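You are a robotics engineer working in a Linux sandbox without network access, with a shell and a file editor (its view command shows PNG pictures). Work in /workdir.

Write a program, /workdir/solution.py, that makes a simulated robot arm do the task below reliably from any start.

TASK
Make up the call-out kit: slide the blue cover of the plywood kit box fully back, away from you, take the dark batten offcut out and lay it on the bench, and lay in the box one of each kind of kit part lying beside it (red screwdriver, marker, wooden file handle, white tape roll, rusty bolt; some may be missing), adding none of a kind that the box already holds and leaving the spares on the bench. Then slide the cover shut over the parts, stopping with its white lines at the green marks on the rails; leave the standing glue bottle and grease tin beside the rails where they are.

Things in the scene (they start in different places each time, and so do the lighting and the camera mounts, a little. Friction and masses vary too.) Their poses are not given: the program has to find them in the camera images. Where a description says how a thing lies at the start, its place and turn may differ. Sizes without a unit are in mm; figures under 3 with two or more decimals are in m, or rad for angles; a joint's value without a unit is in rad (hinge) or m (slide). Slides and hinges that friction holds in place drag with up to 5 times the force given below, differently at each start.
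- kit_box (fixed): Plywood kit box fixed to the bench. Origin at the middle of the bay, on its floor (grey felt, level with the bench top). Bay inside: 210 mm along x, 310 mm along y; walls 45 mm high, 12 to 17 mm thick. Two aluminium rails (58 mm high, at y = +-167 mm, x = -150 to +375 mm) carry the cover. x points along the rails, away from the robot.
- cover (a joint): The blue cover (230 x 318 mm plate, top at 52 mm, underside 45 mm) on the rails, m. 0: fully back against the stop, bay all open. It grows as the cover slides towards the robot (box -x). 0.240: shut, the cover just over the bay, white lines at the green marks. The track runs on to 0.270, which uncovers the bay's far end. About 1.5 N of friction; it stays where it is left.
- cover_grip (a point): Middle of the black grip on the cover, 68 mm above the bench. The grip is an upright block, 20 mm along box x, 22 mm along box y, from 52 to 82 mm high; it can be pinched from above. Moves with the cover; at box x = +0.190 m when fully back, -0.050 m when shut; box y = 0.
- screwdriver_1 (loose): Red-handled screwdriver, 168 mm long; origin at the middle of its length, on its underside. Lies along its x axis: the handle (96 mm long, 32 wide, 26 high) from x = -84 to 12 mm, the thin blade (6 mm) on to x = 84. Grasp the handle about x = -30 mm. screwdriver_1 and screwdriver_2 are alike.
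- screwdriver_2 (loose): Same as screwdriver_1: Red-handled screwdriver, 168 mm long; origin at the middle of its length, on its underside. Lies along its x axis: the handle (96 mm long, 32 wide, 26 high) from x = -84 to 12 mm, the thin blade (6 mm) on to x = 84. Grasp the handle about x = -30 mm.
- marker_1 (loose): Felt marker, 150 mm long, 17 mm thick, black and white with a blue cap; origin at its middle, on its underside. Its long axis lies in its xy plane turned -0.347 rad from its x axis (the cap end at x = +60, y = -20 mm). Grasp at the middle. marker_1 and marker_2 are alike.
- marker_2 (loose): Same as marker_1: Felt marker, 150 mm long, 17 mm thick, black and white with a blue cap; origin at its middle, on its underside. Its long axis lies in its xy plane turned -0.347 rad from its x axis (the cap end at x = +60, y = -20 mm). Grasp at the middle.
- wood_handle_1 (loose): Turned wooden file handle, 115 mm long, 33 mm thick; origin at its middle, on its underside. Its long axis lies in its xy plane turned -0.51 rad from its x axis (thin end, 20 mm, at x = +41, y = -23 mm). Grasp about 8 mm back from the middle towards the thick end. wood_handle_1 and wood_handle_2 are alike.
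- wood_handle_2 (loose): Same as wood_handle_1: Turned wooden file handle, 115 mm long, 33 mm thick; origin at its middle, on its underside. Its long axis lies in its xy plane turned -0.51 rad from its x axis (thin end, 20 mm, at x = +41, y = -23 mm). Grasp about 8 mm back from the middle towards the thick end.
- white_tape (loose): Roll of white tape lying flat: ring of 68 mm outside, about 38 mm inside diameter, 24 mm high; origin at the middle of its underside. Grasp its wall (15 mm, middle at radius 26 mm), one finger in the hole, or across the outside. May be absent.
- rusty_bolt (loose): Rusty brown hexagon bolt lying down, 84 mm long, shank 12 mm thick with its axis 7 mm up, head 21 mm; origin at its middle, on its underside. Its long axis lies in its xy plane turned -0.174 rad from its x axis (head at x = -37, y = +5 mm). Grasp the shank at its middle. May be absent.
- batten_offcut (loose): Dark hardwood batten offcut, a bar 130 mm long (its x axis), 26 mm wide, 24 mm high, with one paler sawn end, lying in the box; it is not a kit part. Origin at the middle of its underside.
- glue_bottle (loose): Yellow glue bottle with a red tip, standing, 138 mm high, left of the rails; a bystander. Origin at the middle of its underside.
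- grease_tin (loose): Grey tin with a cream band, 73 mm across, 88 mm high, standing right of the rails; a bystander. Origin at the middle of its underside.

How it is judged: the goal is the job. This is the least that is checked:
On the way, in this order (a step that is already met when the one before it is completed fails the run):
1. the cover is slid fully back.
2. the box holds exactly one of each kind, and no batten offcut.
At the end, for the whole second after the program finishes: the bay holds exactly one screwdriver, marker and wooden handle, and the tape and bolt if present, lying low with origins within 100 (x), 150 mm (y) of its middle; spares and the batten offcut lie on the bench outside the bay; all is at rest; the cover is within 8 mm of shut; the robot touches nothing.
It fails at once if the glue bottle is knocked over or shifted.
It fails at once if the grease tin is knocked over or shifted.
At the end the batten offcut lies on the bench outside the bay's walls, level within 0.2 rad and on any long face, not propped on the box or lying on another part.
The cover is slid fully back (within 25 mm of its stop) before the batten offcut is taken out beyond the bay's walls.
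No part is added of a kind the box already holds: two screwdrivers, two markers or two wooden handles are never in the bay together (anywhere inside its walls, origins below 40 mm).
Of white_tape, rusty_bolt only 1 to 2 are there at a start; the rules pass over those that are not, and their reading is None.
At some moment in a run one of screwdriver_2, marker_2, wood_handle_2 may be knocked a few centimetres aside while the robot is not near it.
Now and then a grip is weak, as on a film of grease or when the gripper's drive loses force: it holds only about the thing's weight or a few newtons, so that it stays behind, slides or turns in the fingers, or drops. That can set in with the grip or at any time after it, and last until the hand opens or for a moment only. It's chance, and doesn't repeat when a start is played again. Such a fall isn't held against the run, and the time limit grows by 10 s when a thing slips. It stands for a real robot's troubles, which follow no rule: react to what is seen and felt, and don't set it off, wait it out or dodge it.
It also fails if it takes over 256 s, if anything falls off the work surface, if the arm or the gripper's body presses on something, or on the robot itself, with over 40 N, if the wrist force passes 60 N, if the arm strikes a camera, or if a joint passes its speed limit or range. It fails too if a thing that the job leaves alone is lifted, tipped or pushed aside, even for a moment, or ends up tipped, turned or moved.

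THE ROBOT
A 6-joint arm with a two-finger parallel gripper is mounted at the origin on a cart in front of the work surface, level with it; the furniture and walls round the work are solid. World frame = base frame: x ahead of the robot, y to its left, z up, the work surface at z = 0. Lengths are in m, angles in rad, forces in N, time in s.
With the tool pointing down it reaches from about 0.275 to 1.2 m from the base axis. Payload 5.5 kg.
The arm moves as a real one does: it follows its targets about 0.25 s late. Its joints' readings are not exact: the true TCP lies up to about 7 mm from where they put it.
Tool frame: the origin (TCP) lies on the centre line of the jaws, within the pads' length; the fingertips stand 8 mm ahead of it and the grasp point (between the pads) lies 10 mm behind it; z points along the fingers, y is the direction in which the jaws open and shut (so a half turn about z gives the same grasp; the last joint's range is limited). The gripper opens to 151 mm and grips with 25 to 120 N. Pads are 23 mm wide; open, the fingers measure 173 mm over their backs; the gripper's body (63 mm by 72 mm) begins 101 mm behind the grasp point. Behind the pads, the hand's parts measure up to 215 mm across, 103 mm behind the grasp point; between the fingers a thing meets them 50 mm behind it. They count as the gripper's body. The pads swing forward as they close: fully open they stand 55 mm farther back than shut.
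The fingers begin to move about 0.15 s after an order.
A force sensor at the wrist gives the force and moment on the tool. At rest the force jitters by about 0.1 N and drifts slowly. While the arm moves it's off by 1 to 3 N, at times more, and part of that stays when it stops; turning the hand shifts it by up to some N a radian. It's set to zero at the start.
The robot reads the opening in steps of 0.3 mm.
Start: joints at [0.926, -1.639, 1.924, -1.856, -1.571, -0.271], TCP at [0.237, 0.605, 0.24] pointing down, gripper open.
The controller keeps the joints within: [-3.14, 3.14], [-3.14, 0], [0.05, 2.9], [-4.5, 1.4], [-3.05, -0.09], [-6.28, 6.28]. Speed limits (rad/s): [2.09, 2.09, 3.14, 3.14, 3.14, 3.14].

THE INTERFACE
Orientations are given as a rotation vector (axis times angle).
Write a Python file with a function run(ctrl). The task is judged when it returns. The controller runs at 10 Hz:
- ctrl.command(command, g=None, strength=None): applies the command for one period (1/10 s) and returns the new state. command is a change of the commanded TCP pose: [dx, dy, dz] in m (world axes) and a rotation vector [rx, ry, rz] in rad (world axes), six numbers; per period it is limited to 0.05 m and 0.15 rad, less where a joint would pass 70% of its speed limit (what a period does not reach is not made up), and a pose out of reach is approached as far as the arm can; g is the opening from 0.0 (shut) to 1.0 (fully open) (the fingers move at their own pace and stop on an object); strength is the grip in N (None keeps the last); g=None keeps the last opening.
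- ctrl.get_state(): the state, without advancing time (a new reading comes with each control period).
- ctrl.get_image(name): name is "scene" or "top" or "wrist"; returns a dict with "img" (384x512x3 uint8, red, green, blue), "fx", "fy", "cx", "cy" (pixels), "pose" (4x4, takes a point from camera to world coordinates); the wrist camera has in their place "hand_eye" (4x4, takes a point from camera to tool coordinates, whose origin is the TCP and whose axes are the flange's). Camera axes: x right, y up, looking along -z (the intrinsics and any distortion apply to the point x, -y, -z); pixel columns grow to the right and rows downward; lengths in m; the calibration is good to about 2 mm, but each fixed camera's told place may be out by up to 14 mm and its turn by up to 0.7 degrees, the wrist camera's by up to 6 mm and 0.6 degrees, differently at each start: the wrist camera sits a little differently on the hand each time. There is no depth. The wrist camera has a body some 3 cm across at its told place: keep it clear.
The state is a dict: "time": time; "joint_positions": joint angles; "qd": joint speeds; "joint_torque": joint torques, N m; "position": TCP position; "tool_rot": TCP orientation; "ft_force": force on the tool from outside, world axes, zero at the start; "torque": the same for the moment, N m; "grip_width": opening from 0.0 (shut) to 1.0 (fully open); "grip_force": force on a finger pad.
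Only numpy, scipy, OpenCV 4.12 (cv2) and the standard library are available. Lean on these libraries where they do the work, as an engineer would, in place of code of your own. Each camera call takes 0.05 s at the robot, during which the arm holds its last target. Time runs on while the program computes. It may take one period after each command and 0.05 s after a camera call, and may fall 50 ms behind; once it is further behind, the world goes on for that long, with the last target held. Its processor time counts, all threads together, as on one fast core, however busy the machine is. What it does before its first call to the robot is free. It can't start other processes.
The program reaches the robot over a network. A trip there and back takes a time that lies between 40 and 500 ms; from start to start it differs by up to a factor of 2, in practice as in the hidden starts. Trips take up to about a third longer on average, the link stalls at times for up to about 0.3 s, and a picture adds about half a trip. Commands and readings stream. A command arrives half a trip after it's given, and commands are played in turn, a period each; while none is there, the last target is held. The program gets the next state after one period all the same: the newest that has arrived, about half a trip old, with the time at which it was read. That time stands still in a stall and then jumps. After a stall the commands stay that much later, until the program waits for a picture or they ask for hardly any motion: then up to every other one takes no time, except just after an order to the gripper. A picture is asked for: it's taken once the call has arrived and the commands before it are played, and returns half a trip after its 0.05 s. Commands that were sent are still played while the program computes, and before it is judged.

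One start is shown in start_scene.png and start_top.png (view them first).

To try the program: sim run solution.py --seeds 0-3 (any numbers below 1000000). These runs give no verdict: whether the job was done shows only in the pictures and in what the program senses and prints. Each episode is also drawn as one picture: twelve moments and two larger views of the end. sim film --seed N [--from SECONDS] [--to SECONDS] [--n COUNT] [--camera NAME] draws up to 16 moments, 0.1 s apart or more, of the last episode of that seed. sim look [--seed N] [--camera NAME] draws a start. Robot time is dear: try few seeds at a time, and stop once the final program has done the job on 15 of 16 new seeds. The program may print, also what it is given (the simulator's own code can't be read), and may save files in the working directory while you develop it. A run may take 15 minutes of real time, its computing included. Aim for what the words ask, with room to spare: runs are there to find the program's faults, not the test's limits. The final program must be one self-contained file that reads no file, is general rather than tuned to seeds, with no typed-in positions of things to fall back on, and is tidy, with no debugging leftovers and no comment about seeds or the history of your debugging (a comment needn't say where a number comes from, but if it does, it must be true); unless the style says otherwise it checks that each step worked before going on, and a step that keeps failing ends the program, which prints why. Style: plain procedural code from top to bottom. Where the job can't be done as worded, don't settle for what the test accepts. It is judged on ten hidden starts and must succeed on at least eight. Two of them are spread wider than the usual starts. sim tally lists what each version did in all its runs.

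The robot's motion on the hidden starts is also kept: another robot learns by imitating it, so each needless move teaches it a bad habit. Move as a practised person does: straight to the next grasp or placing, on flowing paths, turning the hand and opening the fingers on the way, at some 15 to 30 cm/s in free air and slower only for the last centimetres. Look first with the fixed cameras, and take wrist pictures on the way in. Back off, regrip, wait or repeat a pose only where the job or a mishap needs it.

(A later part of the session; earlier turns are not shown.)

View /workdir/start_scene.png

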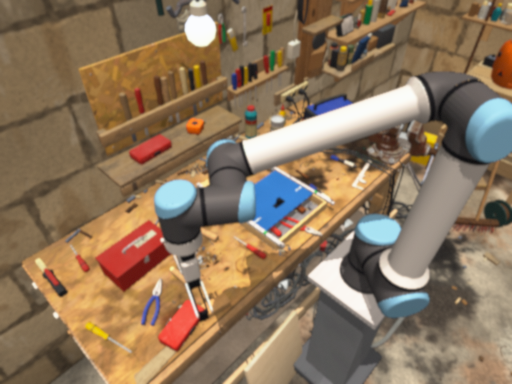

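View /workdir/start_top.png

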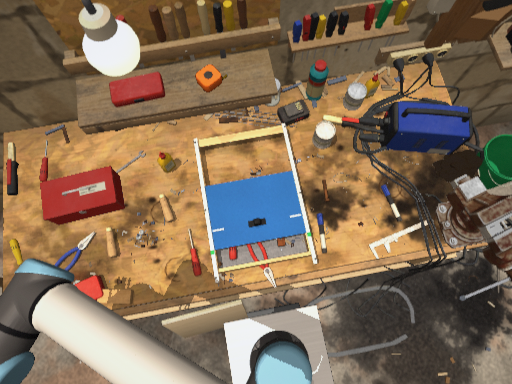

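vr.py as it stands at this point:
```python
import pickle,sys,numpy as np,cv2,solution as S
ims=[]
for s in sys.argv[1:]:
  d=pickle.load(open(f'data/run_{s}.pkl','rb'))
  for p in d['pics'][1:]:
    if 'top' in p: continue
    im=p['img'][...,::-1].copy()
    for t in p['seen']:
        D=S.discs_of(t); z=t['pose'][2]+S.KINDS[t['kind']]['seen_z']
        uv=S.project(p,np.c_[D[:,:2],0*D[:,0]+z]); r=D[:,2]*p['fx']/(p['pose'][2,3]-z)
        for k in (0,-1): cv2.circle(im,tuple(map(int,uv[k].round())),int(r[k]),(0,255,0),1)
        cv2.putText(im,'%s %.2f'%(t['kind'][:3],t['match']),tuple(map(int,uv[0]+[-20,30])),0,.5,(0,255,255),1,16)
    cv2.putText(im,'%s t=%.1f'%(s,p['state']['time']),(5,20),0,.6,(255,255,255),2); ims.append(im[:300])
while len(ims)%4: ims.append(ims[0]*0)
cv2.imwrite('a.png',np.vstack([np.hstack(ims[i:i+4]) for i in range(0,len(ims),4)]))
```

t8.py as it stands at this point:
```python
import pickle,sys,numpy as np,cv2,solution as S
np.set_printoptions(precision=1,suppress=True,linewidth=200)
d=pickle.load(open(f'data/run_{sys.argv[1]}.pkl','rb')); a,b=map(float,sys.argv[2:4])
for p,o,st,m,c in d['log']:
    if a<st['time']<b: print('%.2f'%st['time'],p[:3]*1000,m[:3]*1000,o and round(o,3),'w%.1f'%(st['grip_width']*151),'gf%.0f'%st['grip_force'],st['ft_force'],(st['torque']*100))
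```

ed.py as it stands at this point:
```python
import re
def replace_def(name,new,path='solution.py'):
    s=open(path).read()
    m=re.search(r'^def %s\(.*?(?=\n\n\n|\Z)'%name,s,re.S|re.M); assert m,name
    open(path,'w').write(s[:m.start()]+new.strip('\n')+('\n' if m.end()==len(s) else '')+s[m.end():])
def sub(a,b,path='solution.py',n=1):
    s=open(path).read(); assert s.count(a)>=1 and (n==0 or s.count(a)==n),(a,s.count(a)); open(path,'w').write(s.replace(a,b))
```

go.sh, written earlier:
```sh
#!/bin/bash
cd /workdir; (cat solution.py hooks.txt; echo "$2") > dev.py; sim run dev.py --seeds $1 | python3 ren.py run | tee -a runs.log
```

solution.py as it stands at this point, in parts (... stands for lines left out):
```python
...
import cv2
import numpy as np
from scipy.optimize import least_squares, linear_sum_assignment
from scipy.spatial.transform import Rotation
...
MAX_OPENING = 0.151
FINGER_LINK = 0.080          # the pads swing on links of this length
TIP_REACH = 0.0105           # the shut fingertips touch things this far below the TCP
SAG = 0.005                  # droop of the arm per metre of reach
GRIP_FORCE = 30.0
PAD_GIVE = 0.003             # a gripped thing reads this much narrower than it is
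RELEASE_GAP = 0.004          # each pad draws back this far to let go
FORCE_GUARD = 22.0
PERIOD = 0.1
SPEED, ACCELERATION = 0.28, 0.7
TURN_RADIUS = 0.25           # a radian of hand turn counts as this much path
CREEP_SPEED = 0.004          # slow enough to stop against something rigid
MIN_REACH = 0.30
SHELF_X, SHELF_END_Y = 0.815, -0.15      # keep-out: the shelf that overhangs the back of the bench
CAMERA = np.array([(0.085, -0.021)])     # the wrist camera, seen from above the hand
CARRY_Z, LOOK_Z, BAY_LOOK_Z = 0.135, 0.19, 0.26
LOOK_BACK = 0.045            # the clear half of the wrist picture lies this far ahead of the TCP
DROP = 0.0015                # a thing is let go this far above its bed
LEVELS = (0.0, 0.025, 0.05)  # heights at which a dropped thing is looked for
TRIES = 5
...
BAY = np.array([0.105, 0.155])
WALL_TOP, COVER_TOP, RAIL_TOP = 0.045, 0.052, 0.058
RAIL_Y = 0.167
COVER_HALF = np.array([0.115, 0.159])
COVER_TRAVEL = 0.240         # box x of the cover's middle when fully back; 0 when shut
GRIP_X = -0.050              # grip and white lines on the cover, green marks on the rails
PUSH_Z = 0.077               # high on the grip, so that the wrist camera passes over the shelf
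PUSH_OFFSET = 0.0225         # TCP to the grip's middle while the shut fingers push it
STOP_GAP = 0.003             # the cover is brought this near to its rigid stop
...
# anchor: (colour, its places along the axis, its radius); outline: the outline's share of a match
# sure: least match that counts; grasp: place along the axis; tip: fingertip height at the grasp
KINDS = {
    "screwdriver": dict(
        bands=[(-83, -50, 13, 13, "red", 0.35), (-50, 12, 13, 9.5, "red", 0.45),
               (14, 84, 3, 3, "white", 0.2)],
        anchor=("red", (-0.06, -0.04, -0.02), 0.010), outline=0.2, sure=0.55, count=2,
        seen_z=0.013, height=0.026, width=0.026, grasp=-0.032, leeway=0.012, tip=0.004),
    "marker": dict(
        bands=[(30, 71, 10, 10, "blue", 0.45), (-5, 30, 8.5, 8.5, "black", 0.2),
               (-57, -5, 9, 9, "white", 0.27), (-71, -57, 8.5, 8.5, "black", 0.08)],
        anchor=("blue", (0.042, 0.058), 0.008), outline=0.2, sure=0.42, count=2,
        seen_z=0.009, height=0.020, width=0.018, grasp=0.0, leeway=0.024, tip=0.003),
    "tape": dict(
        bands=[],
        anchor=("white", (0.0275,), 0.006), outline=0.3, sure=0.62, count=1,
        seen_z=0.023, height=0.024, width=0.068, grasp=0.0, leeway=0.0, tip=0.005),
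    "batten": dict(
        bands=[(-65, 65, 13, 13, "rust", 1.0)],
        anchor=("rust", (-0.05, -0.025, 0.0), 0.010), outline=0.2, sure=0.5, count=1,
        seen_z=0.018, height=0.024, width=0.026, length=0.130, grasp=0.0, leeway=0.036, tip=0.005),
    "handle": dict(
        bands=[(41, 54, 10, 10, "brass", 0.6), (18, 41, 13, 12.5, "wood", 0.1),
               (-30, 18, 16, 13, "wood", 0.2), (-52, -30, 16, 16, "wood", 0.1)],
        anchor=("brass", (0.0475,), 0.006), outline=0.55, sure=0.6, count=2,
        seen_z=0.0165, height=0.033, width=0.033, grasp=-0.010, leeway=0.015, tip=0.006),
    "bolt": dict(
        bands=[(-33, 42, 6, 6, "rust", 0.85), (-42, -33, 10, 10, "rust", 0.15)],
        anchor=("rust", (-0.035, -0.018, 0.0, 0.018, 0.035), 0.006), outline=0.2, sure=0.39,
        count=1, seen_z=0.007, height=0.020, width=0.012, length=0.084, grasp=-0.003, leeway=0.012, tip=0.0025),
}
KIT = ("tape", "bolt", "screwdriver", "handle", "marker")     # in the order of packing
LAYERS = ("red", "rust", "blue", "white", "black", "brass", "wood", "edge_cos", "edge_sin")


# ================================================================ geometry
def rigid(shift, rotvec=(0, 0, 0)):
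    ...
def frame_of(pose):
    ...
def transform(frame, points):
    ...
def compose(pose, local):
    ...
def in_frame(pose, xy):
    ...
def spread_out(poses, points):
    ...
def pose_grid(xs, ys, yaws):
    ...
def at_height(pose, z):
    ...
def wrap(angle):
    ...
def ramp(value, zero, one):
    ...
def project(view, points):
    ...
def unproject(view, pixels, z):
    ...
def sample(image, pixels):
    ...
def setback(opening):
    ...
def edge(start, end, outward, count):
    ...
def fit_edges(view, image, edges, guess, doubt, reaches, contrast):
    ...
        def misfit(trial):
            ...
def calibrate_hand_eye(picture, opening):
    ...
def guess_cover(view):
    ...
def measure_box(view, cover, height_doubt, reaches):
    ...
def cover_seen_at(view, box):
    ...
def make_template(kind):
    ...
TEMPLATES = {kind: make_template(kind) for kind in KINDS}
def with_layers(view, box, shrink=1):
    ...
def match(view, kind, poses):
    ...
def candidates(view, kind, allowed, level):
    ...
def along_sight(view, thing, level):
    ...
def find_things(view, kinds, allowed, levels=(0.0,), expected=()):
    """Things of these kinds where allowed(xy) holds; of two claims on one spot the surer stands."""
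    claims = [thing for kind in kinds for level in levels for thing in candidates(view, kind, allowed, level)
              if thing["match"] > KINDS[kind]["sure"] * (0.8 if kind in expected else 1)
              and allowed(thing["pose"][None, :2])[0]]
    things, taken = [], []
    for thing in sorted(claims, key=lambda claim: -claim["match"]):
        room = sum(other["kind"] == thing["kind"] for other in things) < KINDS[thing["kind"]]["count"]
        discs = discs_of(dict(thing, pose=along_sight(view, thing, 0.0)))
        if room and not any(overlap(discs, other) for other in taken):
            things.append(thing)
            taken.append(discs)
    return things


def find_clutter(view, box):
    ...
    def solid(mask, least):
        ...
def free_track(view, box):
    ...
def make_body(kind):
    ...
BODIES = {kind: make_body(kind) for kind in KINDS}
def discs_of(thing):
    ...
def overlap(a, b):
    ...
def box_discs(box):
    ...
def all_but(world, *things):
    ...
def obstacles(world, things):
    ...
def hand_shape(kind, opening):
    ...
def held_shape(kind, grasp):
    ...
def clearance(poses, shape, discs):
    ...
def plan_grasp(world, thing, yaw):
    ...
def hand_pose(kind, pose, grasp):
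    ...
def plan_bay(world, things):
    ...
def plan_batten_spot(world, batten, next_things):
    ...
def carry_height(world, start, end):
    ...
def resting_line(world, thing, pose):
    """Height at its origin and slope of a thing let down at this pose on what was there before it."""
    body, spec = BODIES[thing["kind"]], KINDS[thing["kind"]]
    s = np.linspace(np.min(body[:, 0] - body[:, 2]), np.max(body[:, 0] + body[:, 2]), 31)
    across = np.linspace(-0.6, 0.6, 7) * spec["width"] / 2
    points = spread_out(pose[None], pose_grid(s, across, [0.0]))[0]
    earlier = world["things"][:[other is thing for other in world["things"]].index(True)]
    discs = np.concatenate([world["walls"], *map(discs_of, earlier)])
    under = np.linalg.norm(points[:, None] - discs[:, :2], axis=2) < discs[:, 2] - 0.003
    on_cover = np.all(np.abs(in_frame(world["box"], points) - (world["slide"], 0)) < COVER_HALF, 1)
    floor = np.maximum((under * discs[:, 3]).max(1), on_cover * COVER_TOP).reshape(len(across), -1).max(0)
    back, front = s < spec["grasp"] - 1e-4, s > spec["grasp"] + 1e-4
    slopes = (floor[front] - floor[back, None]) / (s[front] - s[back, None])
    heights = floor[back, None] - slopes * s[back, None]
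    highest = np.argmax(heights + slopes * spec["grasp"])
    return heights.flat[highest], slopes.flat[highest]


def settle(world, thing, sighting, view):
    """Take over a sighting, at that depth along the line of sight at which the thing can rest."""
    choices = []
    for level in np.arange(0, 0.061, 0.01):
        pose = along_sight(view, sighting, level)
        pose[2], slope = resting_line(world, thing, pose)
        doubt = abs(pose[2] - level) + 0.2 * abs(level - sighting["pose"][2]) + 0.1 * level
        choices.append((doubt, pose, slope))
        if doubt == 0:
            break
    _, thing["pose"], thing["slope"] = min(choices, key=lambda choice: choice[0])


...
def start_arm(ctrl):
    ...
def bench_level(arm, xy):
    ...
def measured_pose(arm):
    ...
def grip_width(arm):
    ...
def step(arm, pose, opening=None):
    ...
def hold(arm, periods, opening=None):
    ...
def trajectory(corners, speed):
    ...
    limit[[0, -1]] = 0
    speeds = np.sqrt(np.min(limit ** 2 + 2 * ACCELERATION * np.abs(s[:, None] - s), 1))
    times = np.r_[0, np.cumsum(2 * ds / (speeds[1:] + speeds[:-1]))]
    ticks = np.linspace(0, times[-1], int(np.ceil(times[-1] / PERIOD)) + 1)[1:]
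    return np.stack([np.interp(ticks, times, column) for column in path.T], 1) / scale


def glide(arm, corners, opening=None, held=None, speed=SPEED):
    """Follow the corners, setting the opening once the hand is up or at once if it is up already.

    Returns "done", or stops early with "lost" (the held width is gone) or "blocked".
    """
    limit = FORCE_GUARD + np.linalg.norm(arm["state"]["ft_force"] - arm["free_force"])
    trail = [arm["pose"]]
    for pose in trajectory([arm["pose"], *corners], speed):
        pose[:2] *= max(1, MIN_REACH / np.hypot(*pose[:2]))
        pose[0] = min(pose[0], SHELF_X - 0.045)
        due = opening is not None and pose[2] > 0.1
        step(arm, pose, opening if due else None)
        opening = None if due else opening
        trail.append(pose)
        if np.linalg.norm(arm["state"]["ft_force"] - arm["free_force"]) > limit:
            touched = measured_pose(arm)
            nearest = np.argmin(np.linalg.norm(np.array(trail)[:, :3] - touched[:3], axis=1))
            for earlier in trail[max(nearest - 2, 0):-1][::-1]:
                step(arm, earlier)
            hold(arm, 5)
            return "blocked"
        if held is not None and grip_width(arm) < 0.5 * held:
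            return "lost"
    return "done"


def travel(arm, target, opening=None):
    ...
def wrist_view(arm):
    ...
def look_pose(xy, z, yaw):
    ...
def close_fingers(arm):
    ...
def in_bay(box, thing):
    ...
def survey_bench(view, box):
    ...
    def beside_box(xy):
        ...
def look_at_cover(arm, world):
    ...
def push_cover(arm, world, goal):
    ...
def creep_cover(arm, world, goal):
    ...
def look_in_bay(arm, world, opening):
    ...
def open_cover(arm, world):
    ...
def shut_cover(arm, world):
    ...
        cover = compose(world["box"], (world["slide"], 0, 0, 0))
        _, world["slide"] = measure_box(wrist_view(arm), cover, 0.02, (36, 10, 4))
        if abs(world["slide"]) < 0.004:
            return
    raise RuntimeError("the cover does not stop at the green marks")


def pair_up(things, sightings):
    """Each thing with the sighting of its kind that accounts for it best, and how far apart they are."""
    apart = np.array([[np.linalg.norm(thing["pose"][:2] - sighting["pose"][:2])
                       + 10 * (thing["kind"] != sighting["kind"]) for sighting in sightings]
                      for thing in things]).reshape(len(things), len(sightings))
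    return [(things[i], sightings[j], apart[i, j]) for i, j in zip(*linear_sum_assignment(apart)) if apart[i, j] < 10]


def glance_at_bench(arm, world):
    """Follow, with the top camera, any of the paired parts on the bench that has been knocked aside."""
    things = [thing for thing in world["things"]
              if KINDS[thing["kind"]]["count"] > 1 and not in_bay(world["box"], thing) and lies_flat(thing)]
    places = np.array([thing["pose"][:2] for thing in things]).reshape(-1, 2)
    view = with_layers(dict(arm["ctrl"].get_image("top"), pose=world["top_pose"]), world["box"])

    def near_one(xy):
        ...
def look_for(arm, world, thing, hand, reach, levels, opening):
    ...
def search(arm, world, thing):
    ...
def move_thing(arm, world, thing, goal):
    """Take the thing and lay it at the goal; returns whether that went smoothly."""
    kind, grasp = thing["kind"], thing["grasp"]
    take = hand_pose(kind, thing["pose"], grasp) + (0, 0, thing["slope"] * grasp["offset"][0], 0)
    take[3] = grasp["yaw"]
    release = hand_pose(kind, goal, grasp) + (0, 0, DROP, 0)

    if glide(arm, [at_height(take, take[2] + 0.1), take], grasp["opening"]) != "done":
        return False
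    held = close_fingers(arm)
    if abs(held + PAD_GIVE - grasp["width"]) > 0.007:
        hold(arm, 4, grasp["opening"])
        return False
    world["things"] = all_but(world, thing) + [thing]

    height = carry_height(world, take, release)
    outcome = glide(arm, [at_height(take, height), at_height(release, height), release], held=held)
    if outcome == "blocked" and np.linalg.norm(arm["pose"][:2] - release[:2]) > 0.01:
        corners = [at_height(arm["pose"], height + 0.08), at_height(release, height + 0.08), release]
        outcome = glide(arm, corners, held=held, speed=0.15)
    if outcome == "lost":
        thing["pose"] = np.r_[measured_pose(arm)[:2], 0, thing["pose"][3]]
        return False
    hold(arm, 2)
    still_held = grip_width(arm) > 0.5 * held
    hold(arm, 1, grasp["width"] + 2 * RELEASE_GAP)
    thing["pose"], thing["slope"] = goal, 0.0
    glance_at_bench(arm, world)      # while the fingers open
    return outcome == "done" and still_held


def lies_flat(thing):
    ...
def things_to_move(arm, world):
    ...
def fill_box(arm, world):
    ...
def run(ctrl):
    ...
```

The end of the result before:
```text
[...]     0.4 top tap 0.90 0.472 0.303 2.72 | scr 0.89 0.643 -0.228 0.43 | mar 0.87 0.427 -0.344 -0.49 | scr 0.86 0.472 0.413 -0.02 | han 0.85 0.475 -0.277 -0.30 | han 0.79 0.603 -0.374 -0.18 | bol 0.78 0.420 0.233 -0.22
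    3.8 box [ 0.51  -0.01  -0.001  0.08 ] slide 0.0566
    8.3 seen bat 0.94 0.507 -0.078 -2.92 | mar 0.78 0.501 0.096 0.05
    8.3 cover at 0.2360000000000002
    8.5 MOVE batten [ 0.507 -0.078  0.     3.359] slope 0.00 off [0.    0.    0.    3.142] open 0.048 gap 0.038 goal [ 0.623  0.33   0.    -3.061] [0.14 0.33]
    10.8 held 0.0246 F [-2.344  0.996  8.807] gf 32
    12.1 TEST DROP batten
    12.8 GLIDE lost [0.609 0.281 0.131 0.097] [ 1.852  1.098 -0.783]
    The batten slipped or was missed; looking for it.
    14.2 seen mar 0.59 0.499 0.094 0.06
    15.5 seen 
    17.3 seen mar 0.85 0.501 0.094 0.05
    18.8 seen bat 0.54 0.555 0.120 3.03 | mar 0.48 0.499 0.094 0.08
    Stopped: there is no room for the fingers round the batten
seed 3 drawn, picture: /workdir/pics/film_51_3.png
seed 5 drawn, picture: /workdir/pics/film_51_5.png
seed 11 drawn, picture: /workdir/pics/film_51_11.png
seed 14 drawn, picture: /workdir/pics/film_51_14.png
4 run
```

```bash
cd /workdir; python3 vr.py 3 5 11 14; python3 t8.py 3 29 31
```

View /workdir/a.png

```text
29.09 [ 532.5 -201.8  134.4] [ 548.6 -239.4   97.8] None w65.4 gf32 [ 0.5 -1.7 -0.1] [-18.7  -6.6   0.4]
29.18 [ 524.1 -181.4  135. ] [ 545.1 -230.8  112. ] None w64.0 gf37 [-0.3 -1.7 -2.1] [-21.3 -10.4  -0.3]
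29.30 [ 515.8 -161.   133.4] [ 538.4 -214.2  124.3] None w64.0 gf32 [-0.3 -1.4  1.8] [-13.   -4.8   0.8]
29.40 [ 508.1 -142.4  125.8] [ 531.2 -196.5  129.7] None w64.0 gf32 [-0.2  0.1  1.4] [-7.3 -2.2  0.3]
29.48 [ 503.2 -130.4  112.3] [ 524.8 -180.9  131.1] None w64.0 gf32 [0.2 0.7 0.1] [-3.  -1.3 -0.4]
29.58 [ 501.  -125.    92.8] [ 517.4 -162.7  128.3] None w64.0 gf32 [-1.   0.8 -0.3] [ 7.4  2.6 -0.4]
29.68 [ 500.8 -124.6   66.6] [ 511.1 -147.6  120.2] None w64.0 gf32 [ 0.2  1.  -1.2] [12.5  5.9  0.5]
29.79 [ 500.8 -124.6   43.9] [ 506.6 -136.5  104.9] None w64.0 gf32 [-0.7  1.3 -0.9] [12.7  5.9 -0.2]
29.90 [ 500.8 -124.6   27.9] [ 504.1 -130.6   83.9] None w64.0 gf32 [ 1.7 -1.8 -0.4] [5.5 2.  0.1]
29.99 [ 500.8 -124.6   18. ] [ 502.9 -127.9   65. ] None w64.0 gf32 [-0.7 -0.4 -0.5] [1.6 0.3 0.2]
30.10 [ 500.8 -124.6   12. ] [ 502.  -126.3   45.4] None w64.0 gf32 [ 0.   0.1 -1.5] [-0.8 -0.6  0.3]
30.19 [ 500.8 -124.6    9.4] [ 501.5 -125.5   32.5] None w64.0 gf32 [-0.3 -0.9 -1.3] [-0.8 -0.4  0.6]
```

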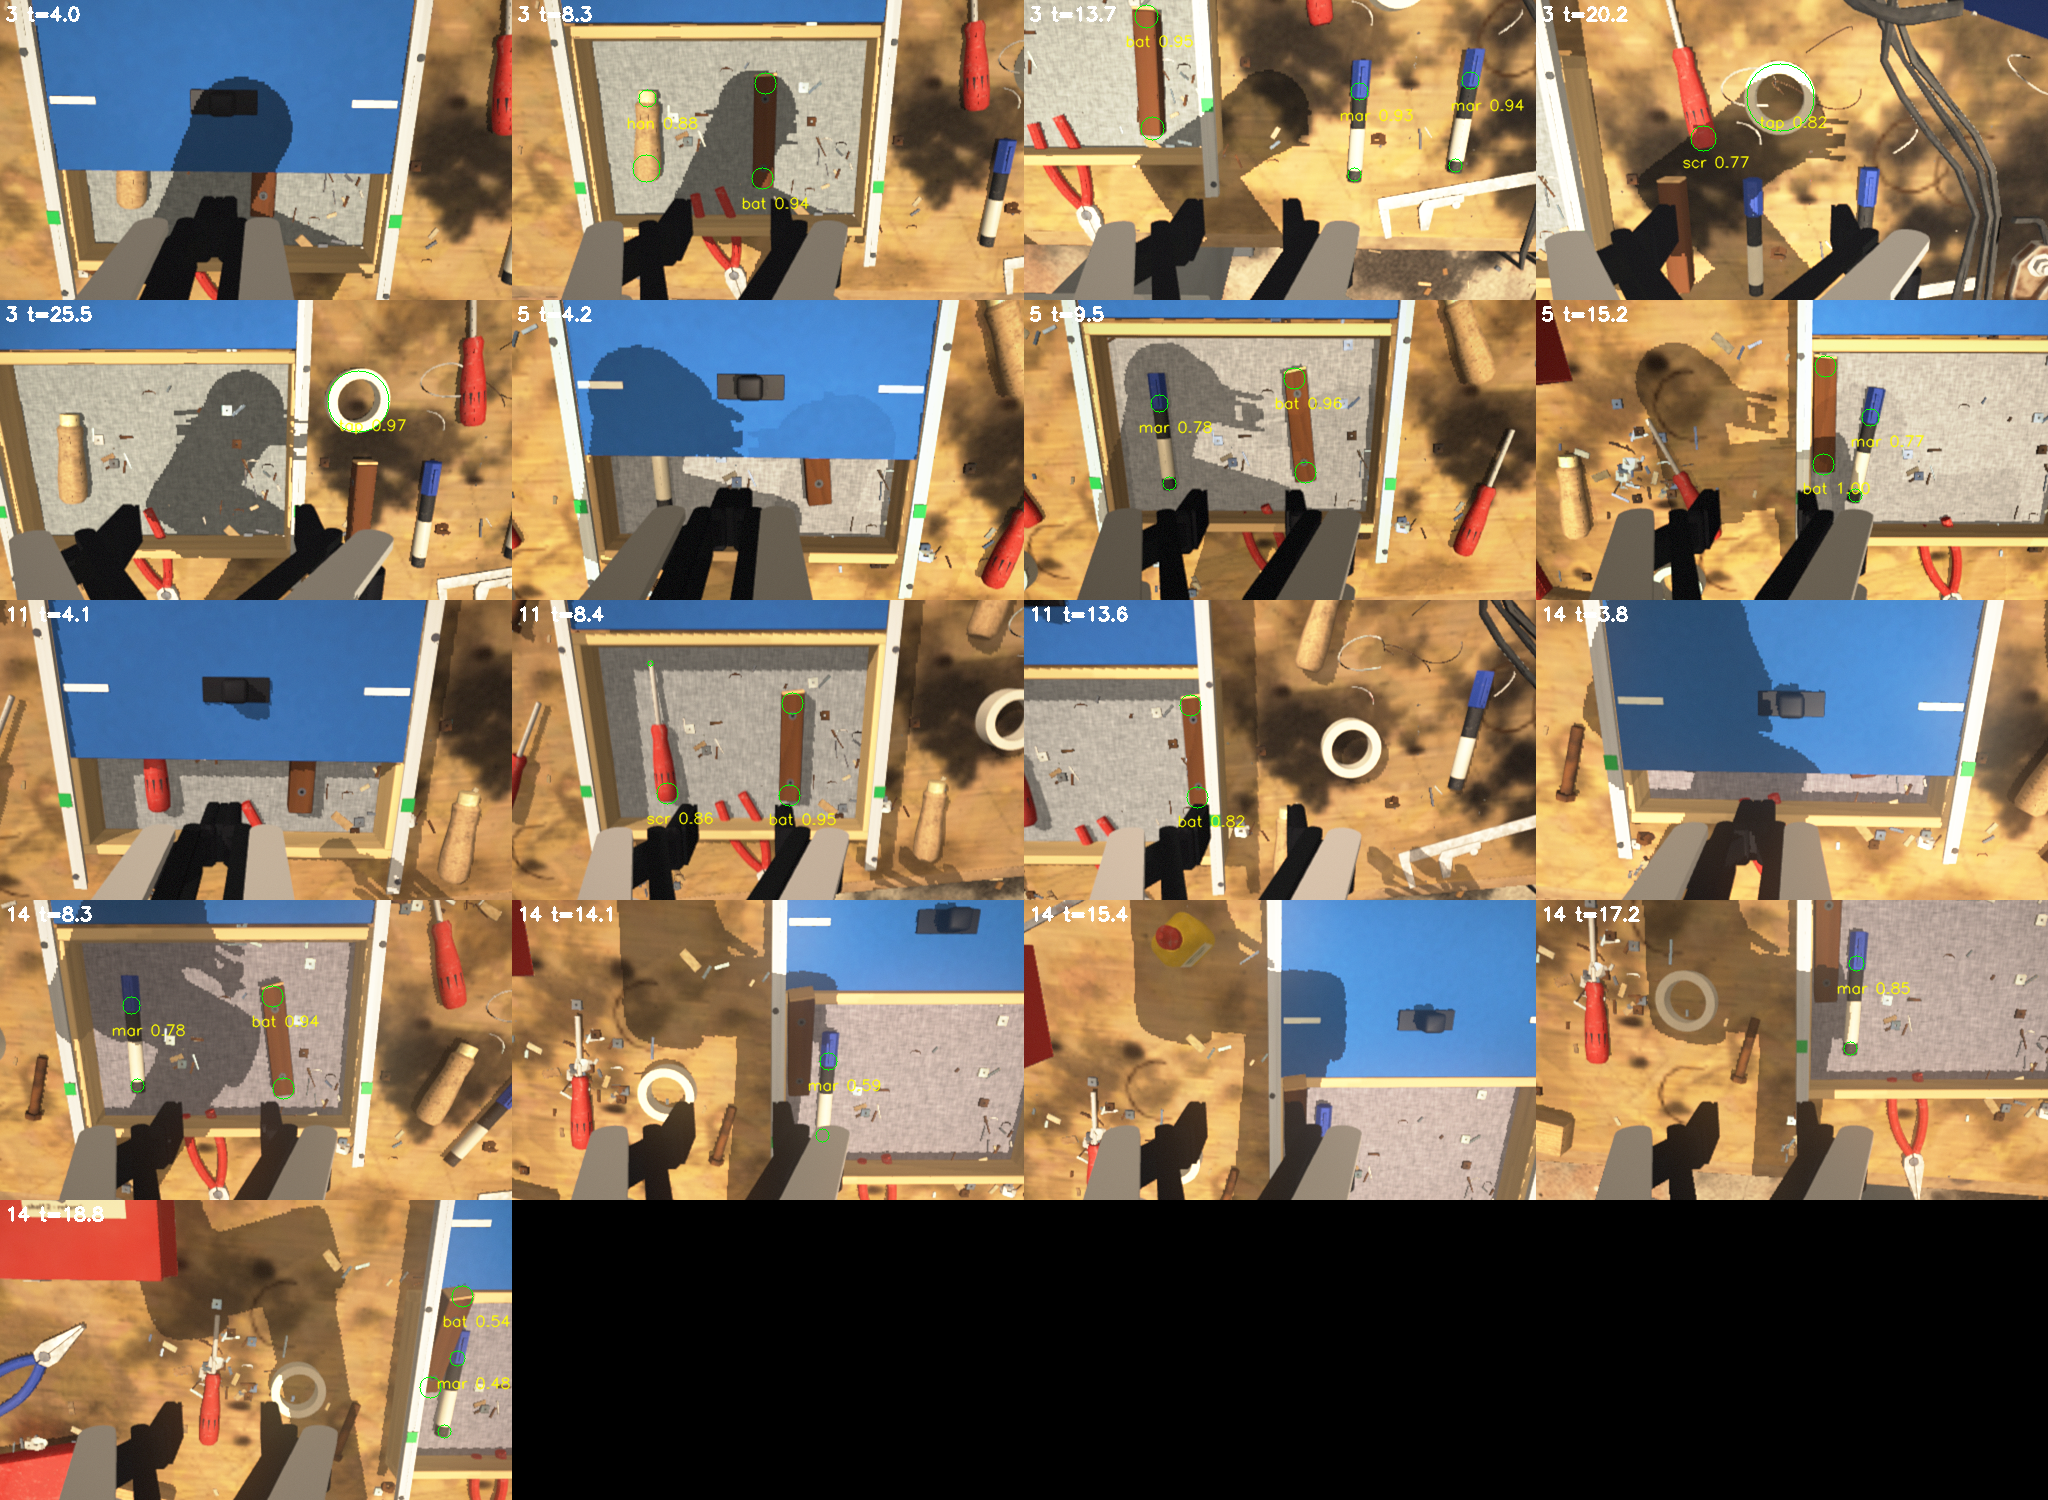

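```bash
cd /workdir; python3 - <<'E'
from ed import *
sub('''def glide(arm, corners, opening=None, held=None, speed=SPEED):
    """Follow the corners, setting the opening once the hand is up or at once if it is up already.
''','''def glide(arm, corners, opening=None, when=lambda pose: pose[2] > 0.1, held=None, speed=SPEED):
    """Follow the corners and set the opening on the way, by default as soon as the hand is up.
''')
sub('due = opening is not None and pose[2] > 0.1','due = opening is not None and when(pose)')
sub('''    outcome = glide(arm, [at_height(take, height), at_height(release, height), release], held=held)
''','''    # the grip is eased just before touchdown, so that a thing sitting low in the fingers can give way
    eased = dict(opening=held + KINDS[kind]["ease"], when=lambda pose: np.linalg.norm(pose - release) < 0.016)
    outcome = glide(arm, [at_height(take, height), at_height(release, height), release], held=held, **eased)
''')
sub('glide(arm, corners, held=held, speed=0.15)','glide(arm, corners, held=held, speed=0.15, **eased)')
sub('leeway=0.012, tip=0.004','leeway=0.012, tip=0.004, ease=0.0017')
sub('leeway=0.024, tip=0.003','leeway=0.024, tip=0.003, ease=0.0017')
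sub('leeway=0.0, tip=0.005','leeway=0.0, tip=0.005, ease=0.0011')
sub('leeway=0.036, tip=0.005','leeway=0.036, tip=0.005, ease=0.0008')
sub('leeway=0.015, tip=0.006','leeway=0.015, tip=0.006, ease=0.0016')
sub('leeway=0.012, tip=0.0025','leeway=0.012, tip=0.0025, ease=0.0017')
sub('''    across = np.linspace(-0.6, 0.6, 7) * spec["width"] / 2
    points = spread_out(pose[None], pose_grid(s, across, [0.0]))[0]
''','''    across = np.linspace(-0.7, 0.7, 7) * spec["width"] / 2
    local = pose_grid(s, across, [0.0])
    own = np.any(np.linalg.norm(local[:, None, :2] - body[:, :2], axis=2) < body[:, 2] - 0.002, 1)
    points = spread_out(pose[None], local)[0]
''')
sub('''    floor = np.maximum((under * discs[:, 3]).max(1), on_cover * COVER_TOP).reshape(len(across), -1).max(0)
''','''    floor = own * np.maximum((under * discs[:, 3]).max(1), on_cover * COVER_TOP)
    floor = floor.reshape(len(across), -1).max(0)
''')
sub('''(0.8 if kind in expected else 1)
''','''(0.8 if kind in expected else 1) + 2 * level
''')
replace_def('pair_up','''
def pair_up(things, sightings):
    """Each thing with the sighting of its kind that accounts for it best, and how far apart they are."""
    if not things or not sightings:
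        return []
    apart = np.array([[np.linalg.norm(thing["pose"][:2] - sighting["pose"][:2])
                       + 10 * (thing["kind"] != sighting["kind"]) for sighting in sightings] for thing in things])
    pairs = zip(*linear_sum_assignment(apart - 0.5 * np.array([sighting["match"] for sighting in sightings])))
    return [(things[i], sightings[j], apart[i, j]) for i, j in pairs if apart[i, j] < 10]
''')
sub('''        if doubt == 0:
            break''','''        if level == 0 and pose[2] == 0 and sighting["pose"][2] < 0.03:
            break''')
sub("if 'DROPS' in globals()","if 'LOW' in globals() and _C.get('carry') in LOW and opening is None and False: pass\n    if 'DROPS' in globals()",'hooks.txt')
E
cat > low.txt <<'E'
_hp=hand_pose
def hand_pose(kind,pose,grasp):
    r=_hp(kind,pose,grasp)
    if _C.get('n',0)%2==0: r=r+(0,0,dict(batten=.009,tape=.009,handle=.006,screwdriver=.005,marker=.0035,bolt=0)[kind],0)
    _C['n']=_C.get('n',0)+1
    return r
E
./go.sh 3 "$(cat low.txt)" > o1.txt & ./go.sh 5,11,14 "DROPS={k:(lambda b,p,y=y:abs(b[1])<y and p[2]>.1) for k,y in dict(tape=.185,screwdriver=.175,handle=.14,bolt=.19,marker=.12).items()}" | cut -c1-230; wait; cut -c1-200 o1.txt; python3 - <<'E'
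import pickle,numpy as np
np.set_printoptions(precision=1,suppress=True,linewidth=200)
L=pickle.load(open('/workdir/data/run_3.pkl','rb'))['log']
for i,(p,o,st,m,c) in enumerate(L):
    if c and o and 0<o-st['grip_width']*.151<.0025:
        print(c); print('  z',np.array([l[3][2]*1000 for l in L[i:i+7]]),'\n  gf',np.array([l[2]['grip_force'] for l in L[i:i+7]]),'w',np.array([l[2]['grip_width']*151 for l in L[i:i+7]]),'Fz',np.array([l[2]['ft_force'][2] for l in L[i:i+7]]))
E
```

```text
seed 5: ran (58.4 s, 0.83 s of it while the program computed)
  peaks (forces smoothed over 0.04 s; joint_speed as a share of its limit): {'wrist_N': 47.07, 'joint_speed': 0.29}
  printed:
    0.5 box [ 0.504  0.015 -0.    -0.062] slide 0.1123
    0.6 top tap 0.93 0.335 0.354 0.82 | scr 0.89 0.478 0.328 0.37 | scr 0.88 0.409 -0.279 -0.28 | mar 0.83 0.553 -0.362 -0.22 | han 0.81 0.595 -0.236 0.42 | bol 0.76 0.498 -0.435 -0.25 | han 0.74 0.466 0.467 -0.13
    4.1 box [ 0.509  0.017 -0.001 -0.054] slide 0.1156
    9.5 seen bat 0.95 0.503 -0.049 0.07 | mar 0.79 0.502 0.118 -0.04
    9.5 cover at 0.2280000000000002
    15.6 seen bat 0.96 0.509 -0.049 0.08 | mar 0.79 0.511 0.117 -0.03
    15.6 cover at 0.2350000000000002
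    15.8 MOVE batten [ 0.509 -0.049  0.     0.075] slope 0.00 off [0. 0. 0. 0.] open 0.048 gap 0.040 goal [ 0.573  0.274  0.    -0.054] [0.05 0.26]
    17.9 held 0.0240 F [ 1.861 -0.946  3.375] gf 30
    23.2 seen tap 0.87 0.335 0.358 2.12
    23.3 MOVE tape [0.335 0.358 0.    2.125] slope 0.00 off [ 0.     0.     0.    -2.179] open 0.090 gap 0.053 goal [ 0.555 -0.062  0.     2.125] [ 0.05  -0.076]
    25.1 held 0.0651 F [-3.543 -3.068 23.784] gf 27
    31.4 seen bol 0.93 0.505 -0.440 -0.23 | mar 0.80 0.559 -0.367 -0.20
    31.4 MOVE bolt [ 0.505 -0.44   0.     6.051] slope 0.00 off [-0.003  0.     0.     0.   ] open 0.034 gap 0.045 goal [ 0.463 -0.089  0.    -0.054] [-0.04  -0.108]
    33.2 held 0.0095 F [-2.013  2.797 13.999] gf 25
    38.4 seen scr 0.92 0.415 -0.284 -0.29
    38.4 MOVE screwdriver [ 0.415 -0.284  0.     5.992] slope 0.00 off [-0.032  0.     0.     0.   ] open 0.048 gap 0.070 goal [ 0.508 -0.003  0.    -0.054] [-0.   -0.02]
    40.2 held 0.0223 F [-0.337 -0.641 14.03 ] gf 29
    45.4 seen han 0.66 0.588 -0.246 0.46 | han 0.62 0.569 -0.302 1.70
    45.4 MOVE handle [ 0.588 -0.246  0.     0.456] slope 0.00 off [-0.01  0.    0.    0.  ] open 0.055 gap 0.038 goal [ 0.531  0.056  0.    -0.054] [0.02 0.04]
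    47.3 held 0.0302 F [-1.209  0.667  7.467] gf 30
    52.1 seen han 0.89 0.560 0.019 0.11 | bol 0.82 0.462 -0.089 -0.04 | mar 0.77 0.511 0.117 -0.04 | tap 0.77 0.555 -0.063 -2.25 | scr 0.72 0.508 -0.012 -0.26
    57.1 box [ 0.509  0.017 -0.    -0.053] slide 0.0005
    The kit is made up and the cover is shut.
seed 11: ran (60.83 s, 0.91 s of it while the program computed)
  peaks (forces smoothed over 0.04 s; joint_speed as a share of its limit): {'wrist_N': 50.19, 'joint_speed': 0.41}
  printed:
    0.2 box [ 0.466 -0.001 -0.009 -0.108] slide 0.1044
    0.3 top tap 0.89 0.452 -0.324 -1.97 | mar 0.89 0.456 -0.467 -0.21 | scr 0.88 0.464 0.273 -0.63 | mar 0.87 0.460 0.475 0.00 | han 0.74 0.333 -0.234 -0.14 | bol 0.73 0.648 0.208 -0.61 | han 0.68 0.597 -0.301 -0.40
    4.0 box [ 0.482 -0.006 -0.001 -0.12 ] slide 0.1063
    8.3 seen bat 0.96 0.461 -0.069 -0.13 | scr 0.86 0.497 0.086 -0.07
    8.3 cover at 0.2340000000000002
    8.5 MOVE batten [ 0.461 -0.069  0.     6.156] slope 0.00 off [0. 0. 0. 0.] open 0.048 gap 0.040 goal [ 0.584 -0.411  0.    -0.12 ] [ 0.15 -0.39]
    10.5 held 0.0240 F [-0.694  0.799  8.122] gf 31
    15.7 seen tap 0.98 0.469 -0.329 1.96
    15.7 MOVE tape [ 0.469 -0.329  0.     1.96 ] slope 0.00 off [ 0.    0.    0.   -2.08] open 0.090 gap 0.043 goal [ 0.522 -0.087  0.     1.96 ] [ 0.05  -0.076]
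    17.5 held 0.0659 F [0.088 0.698 8.457] gf 31
    23.0 seen bol 0.85 0.668 0.209 -0.61
    23.0 MOVE bolt [0.668 0.209 0.    5.67 ] slope 0.00 off [-0.003  0.     0.     0.   ] open 0.034 gap 0.022 goal [ 0.421 -0.091  0.    -1.691] [-0.05  -0.092]
    24.8 held 0.0089 F [0.088 0.479 6.8  ] gf 30
    25.3 GLIDE lost [ 0.665  0.211  0.092 -0.615] [-1.224 -1.234 -1.402]
    The bolt slipped or was missed; looking for it.
    26.8 seen bol 0.86 0.667 0.207 -0.61
    26.9 MOVE bolt [0.667 0.207 0.    5.67 ] slope 0.00 off [-0.003  0.     0.     0.   ] open 0.034 gap 0.020 goal [ 0.421 -0.091  0.    -1.691] [-0.05  -0.092]
    29.2 held 0.0089 F [-0.932  0.206  5.372] gf 30
    29.8 GLIDE lost [ 0.66   0.203  0.11  -0.633] [ 1.1    0.581 -0.133]
    The bolt slipped or was missed; looking for it.
    31.4 seen bol 0.85 0.666 0.205 -0.61
    31.4 MOVE bolt [0.666 0.205 0.    5.67 ] slope 0.00 off [-0.003  0.     0.     0.   ] open 0.034 gap 0.017 goal [ 0.421 -0.091  0.    -1.691] [-0.05  -0.092]
    33.6 held 0.0089 F [-0.164  0.129  6.574] gf 30
    40.0 seen han 0.77 0.349 -0.240 -0.15
    40.0 MOVE handle [ 0.349 -0.24   0.     6.134] slope 0.00 off [-0.01  0.    0.    0.  ] open 0.055 gap 0.021 goal [ 0.481 -0.014  0.    -0.12 ] [ 0.    -0.008]
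    41.8 held 0.0302 F [-1.592  0.682 11.619] gf 29
    47.4 seen mar 0.88 0.469 -0.475 -0.23
    47.4 MOVE marker [ 0.469 -0.475  0.     6.051] slope 0.00 off [0. 0. 0. 0.] open 0.040 gap 0.046 goal [ 0.497  0.037  0.    -0.12 ] [0.01  0.044]
    49.1 held 0.0140 F [-0.521 -0.818  9.31 ] gf 30
    54.7 seen bol 0.91 0.418 -0.094 -1.68 | han 0.87 0.480 -0.016 -0.10 | scr 0.86 0.497 0.085 -0.07 | tap 0.85 0.522 -0.090 -0.60 | mar 0.84 0.497 0.034 -0.12
    59.5 box [ 0.481 -0.003  0.002 -0.114] slide 0.0006
    The kit is made up and the cover is shut.
seed 14: ran (50.27 s, 0.84 s of it while the program computed)
  peaks (forces smoothed over 0.04 s; joint_speed as a share of its limit): {'wrist_N': 49.02, 'joint_speed': 0.29}
  printed:
    0.2 box [ 0.507  0.007 -0.     0.095] slide 0.0550
    0.3 top tap 0.90 0.472 0.303 2.72 | scr 0.89 0.643 -0.228 0.43 | mar 0.87 0.427 -0.344 -0.49 | scr 0.86 0.472 0.413 -0.02 | han 0.85 0.475 -0.277 -0.30 | han 0.79 0.603 -0.374 -0.18 | bol 0.78 0.420 0.233 -0.22
    3.7 box [ 0.51  -0.009 -0.001  0.081] slide 0.0566
    8.2 seen bat 0.95 0.510 -0.078 0.22 | mar 0.78 0.501 0.096 0.04
    8.2 cover at 0.2360000000000002
    8.4 MOVE batten [ 0.51  -0.078  0.     0.217] slope 0.00 off [0. 0. 0. 0.] open 0.048 gap 0.037 goal [0.623 0.331 0.    0.081] [0.14 0.33]
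    10.5 held 0.0240 F [-2.779  0.845 10.111] gf 31
    15.8 seen scr 0.79 0.479 0.399 -0.03 | tap 0.74 0.481 0.290 2.18
    15.8 MOVE tape [0.481 0.29  0.    2.184] slope 0.00 off [ 0.     0.     0.    -1.972] open 0.090 gap 0.024 goal [ 0.566 -0.081  0.     2.053] [ 0.05  -0.076]
    17.6 held 0.0654 F [-6.007 -1.749 25.622] gf 27
    23.6 seen bol 0.55 0.424 0.221 -0.24
    23.6 MOVE bolt [0.424 0.221 0.    6.044] slope 0.00 off [-0.003  0.     0.     0.   ] open 0.034 gap 0.020 goal [ 0.479 -0.116  0.     0.081] [-0.04  -0.104]
    25.4 held 0.0089 F [-0.419  0.074  6.817] gf 30
    30.6 seen scr 0.78 0.646 -0.247 0.41
    30.6 MOVE screwdriver [ 0.646 -0.247  0.     0.411] slope 0.00 off [-0.032  0.     0.     0.   ] open 0.048 gap 0.036 goal [ 0.512 -0.029  0.     0.081] [-0.   -0.02]
    32.5 held 0.0221 F [-0.98   0.47   5.557] gf 30
    37.5 seen han 0.89 0.472 -0.294 -0.33 | mar 0.82 0.425 -0.361 -0.49
    37.5 MOVE handle [ 0.472 -0.294  0.     5.954] slope 0.00 off [-0.01  0.    0.    0.  ] open 0.055 gap 0.031 goal [0.527 0.032 0.    0.081] [0.02 0.04]
    39.3 held 0.0299 F [-1.335  0.946 10.494] gf 29
    44.1 seen tap 0.87 0.565 -0.082 3.05 | mar 0.76 0.501 0.095 0.06 | han 0.70 0.528 0.032 0.07 | bol 0.69 0.478 -0.115 0.08 | scr 0.61 0.511 -0.030 0.08
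    49.0 box [ 0.51  -0.009  0.001  0.083] slide 0.0006
    The kit is made up and the cover is shut.
seed 5 drawn, picture: /workdir/pics/film_55_5.png
seed 11 drawn, picture: /workdir/pics/film_55_11.png
seed 14 drawn, picture: /workdir/pics/film_55_14.png
3 run
seed 3: ran (53.43 s, 0.91 s of it while the program computed)
  peaks (forces smoothed over 0.04 s; joint_speed as a share of its limit): {'wrist_N': 49.79, 'joint_speed': 0.29}
  printed:
    0.2 box [ 0.48  -0.027  0.     0.023] slide 0.1098
    0.4 top scr 0.90 0.598 -0.296 0.21 | mar 0.88 0.426 -0.486 -0.01 | mar 0.88 0.412 -0.363 0.03 | tap 0.87 0.565 -0.389 1.05 | scr 0.85 0.460 0.376 -0.01 | han 0.75 0.409 0.316 -0.01 | bol 0.72 0.53
    3.9 box [ 0.479 -0.017 -0.001  0.015] slide 0.1119
    8.2 seen bat 0.94 0.483 -0.055 3.13 | han 0.87 0.475 0.084 -0.10
    8.2 cover at 0.2340000000000002
    8.4 MOVE batten [ 0.483 -0.055  0.     3.127] slope 0.00 off [0.    0.    0.    3.142] open 0.048 gap 0.068 goal [ 0.403 -0.278  0.    -3.127] [-0.08 -0.26]
    10.4 held 0.0240 F [-1.192 -0.035  5.73 ] gf 31
    10.9 GLIDE lost [ 0.483 -0.056  0.096 -0.015] [-0.745 -0.656 -1.798]
    The batten slipped or was missed; looking for it.
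    12.3 seen bat 0.95 0.481 -0.054 3.13 | han 0.88 0.475 0.084 -0.09
    12.3 MOVE batten [ 0.481 -0.054  0.     3.127] slope 0.00 off [0.    0.    0.    3.142] open 0.048 gap 0.070 goal [ 0.403 -0.278  0.    -3.127] [-0.08 -0.26]
    14.3 held 0.0240 F [-1.188  0.301  5.996] gf 31
    19.0 seen tap 0.83 0.565 -0.379 -1.59 | scr 0.78 0.596 -0.287 0.18
    19.0 MOVE tape [ 0.565 -0.379  0.     4.697] slope 0.00 off [ 0.     0.     0.    -4.683] open 0.090 gap 0.015 goal [ 0.53  -0.096  0.     4.697] [ 0.05 -0.08]
    20.8 held 0.0651 F [ 0.057 -0.489  8.534] gf 31
    26.3 seen bol 0.77 0.536 0.277 0.39
    26.3 MOVE bolt [0.536 0.277 0.    0.389] slope 0.00 off [-0.003  0.     0.     0.   ] open 0.034 gap 0.048 goal [ 0.441 -0.126  0.     0.015] [-0.04  -0.108]
    28.1 held 0.0089 F [-0.07  -0.63   5.073] gf 30
    33.5 seen scr 0.89 0.597 -0.287 0.19
    33.5 MOVE screwdriver [ 0.597 -0.287  0.     0.187] slope 0.00 off [-0.032  0.     0.     0.   ] open 0.048 gap 0.054 goal [ 0.48  -0.041  0.     0.015] [ 0.    -0.024]
    35.3 held 0.0223 F [-1.614  0.607  7.155] gf 30
    40.5 seen mar 0.88 0.408 -0.352 0.02
    40.5 MOVE marker [ 0.408 -0.352  0.     0.015] slope 0.00 off [0. 0. 0. 0.] open 0.040 gap 0.029 goal [0.489 0.011 0.    0.015] [0.01  0.028]
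    42.3 held 0.0140 F [-1.059  0.347  6.76 ] gf 30
    47.2 seen bol 0.88 0.440 -0.124 0.02 | han 0.88 0.476 0.084 -0.08 | scr 0.76 0.480 -0.040 0.02 | tap 0.69 0.530 -0.097 -2.60 | mar 0.67 0.489 0.011 0.01
    52.1 box [ 0.479 -0.017 -0.     0.016] slide -0.0008
    The kit is made up and the cover is shut.
seed 3 drawn, picture: /workdir/pics/film_52_3.png
1 run
batten
  z [100.8  82.9  65.8  49.3  36.5  26.8  16.2] 
  gf [30.1 30.1 30.1 30.1 16.8 16.8  0. ] w [24.  24.  24.  24.  24.9 24.9 34.1] Fz [-0.6 -0.7 -1.6 -0.8 -1.7 -2.3 -0.3]
tape
  z [65.6 46.4 31.5 21.9 16.5 13.6  9.8] 
  gf [32.5 32.5  8.2  8.2 10.3 13.9  0. ] w [64.8 64.8 66.2 66.2 66.2 66.2 76. ] Fz [-0.9 -1.2 -1.5 -1.4 19.4 27.5 -0.4]
bolt
  z [68.6 59.5 36.3 26.7 20.6 17.4 14.6] 
  gf [30.  30.  11.7 11.6 11.6 11.6  0. ] w [ 8.7  8.7 10.6 10.6 10.6 10.6 20.1] Fz [-0.4 -1.4 -0.8 -1.  -1.3 -1.4 -0.5]
screwdriver
  z [89.8 73.5 56.3 42.7 30.5 23.1 15.3] 
  gf [30.1 30.1 30.1  9.8  9.1  9.1  0. ] w [22.1 22.1 22.1 24.  24.  24.  34.1] Fz [ 1.5 -0.3 -1.1 -1.1 -0.7 -2.  -0.1]
marker
  z [68.8 50.1 37.5 27.6 20.8 17.8 14.8] 
  gf [30. 30. 12. 12. 12. 12.  0.] w [14.  14.  15.6 15.6 15.6 15.6 26. ] Fz [-1.3 -1.1 -0.7 -2.4 -1.2 -0.8 -0.5]
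```

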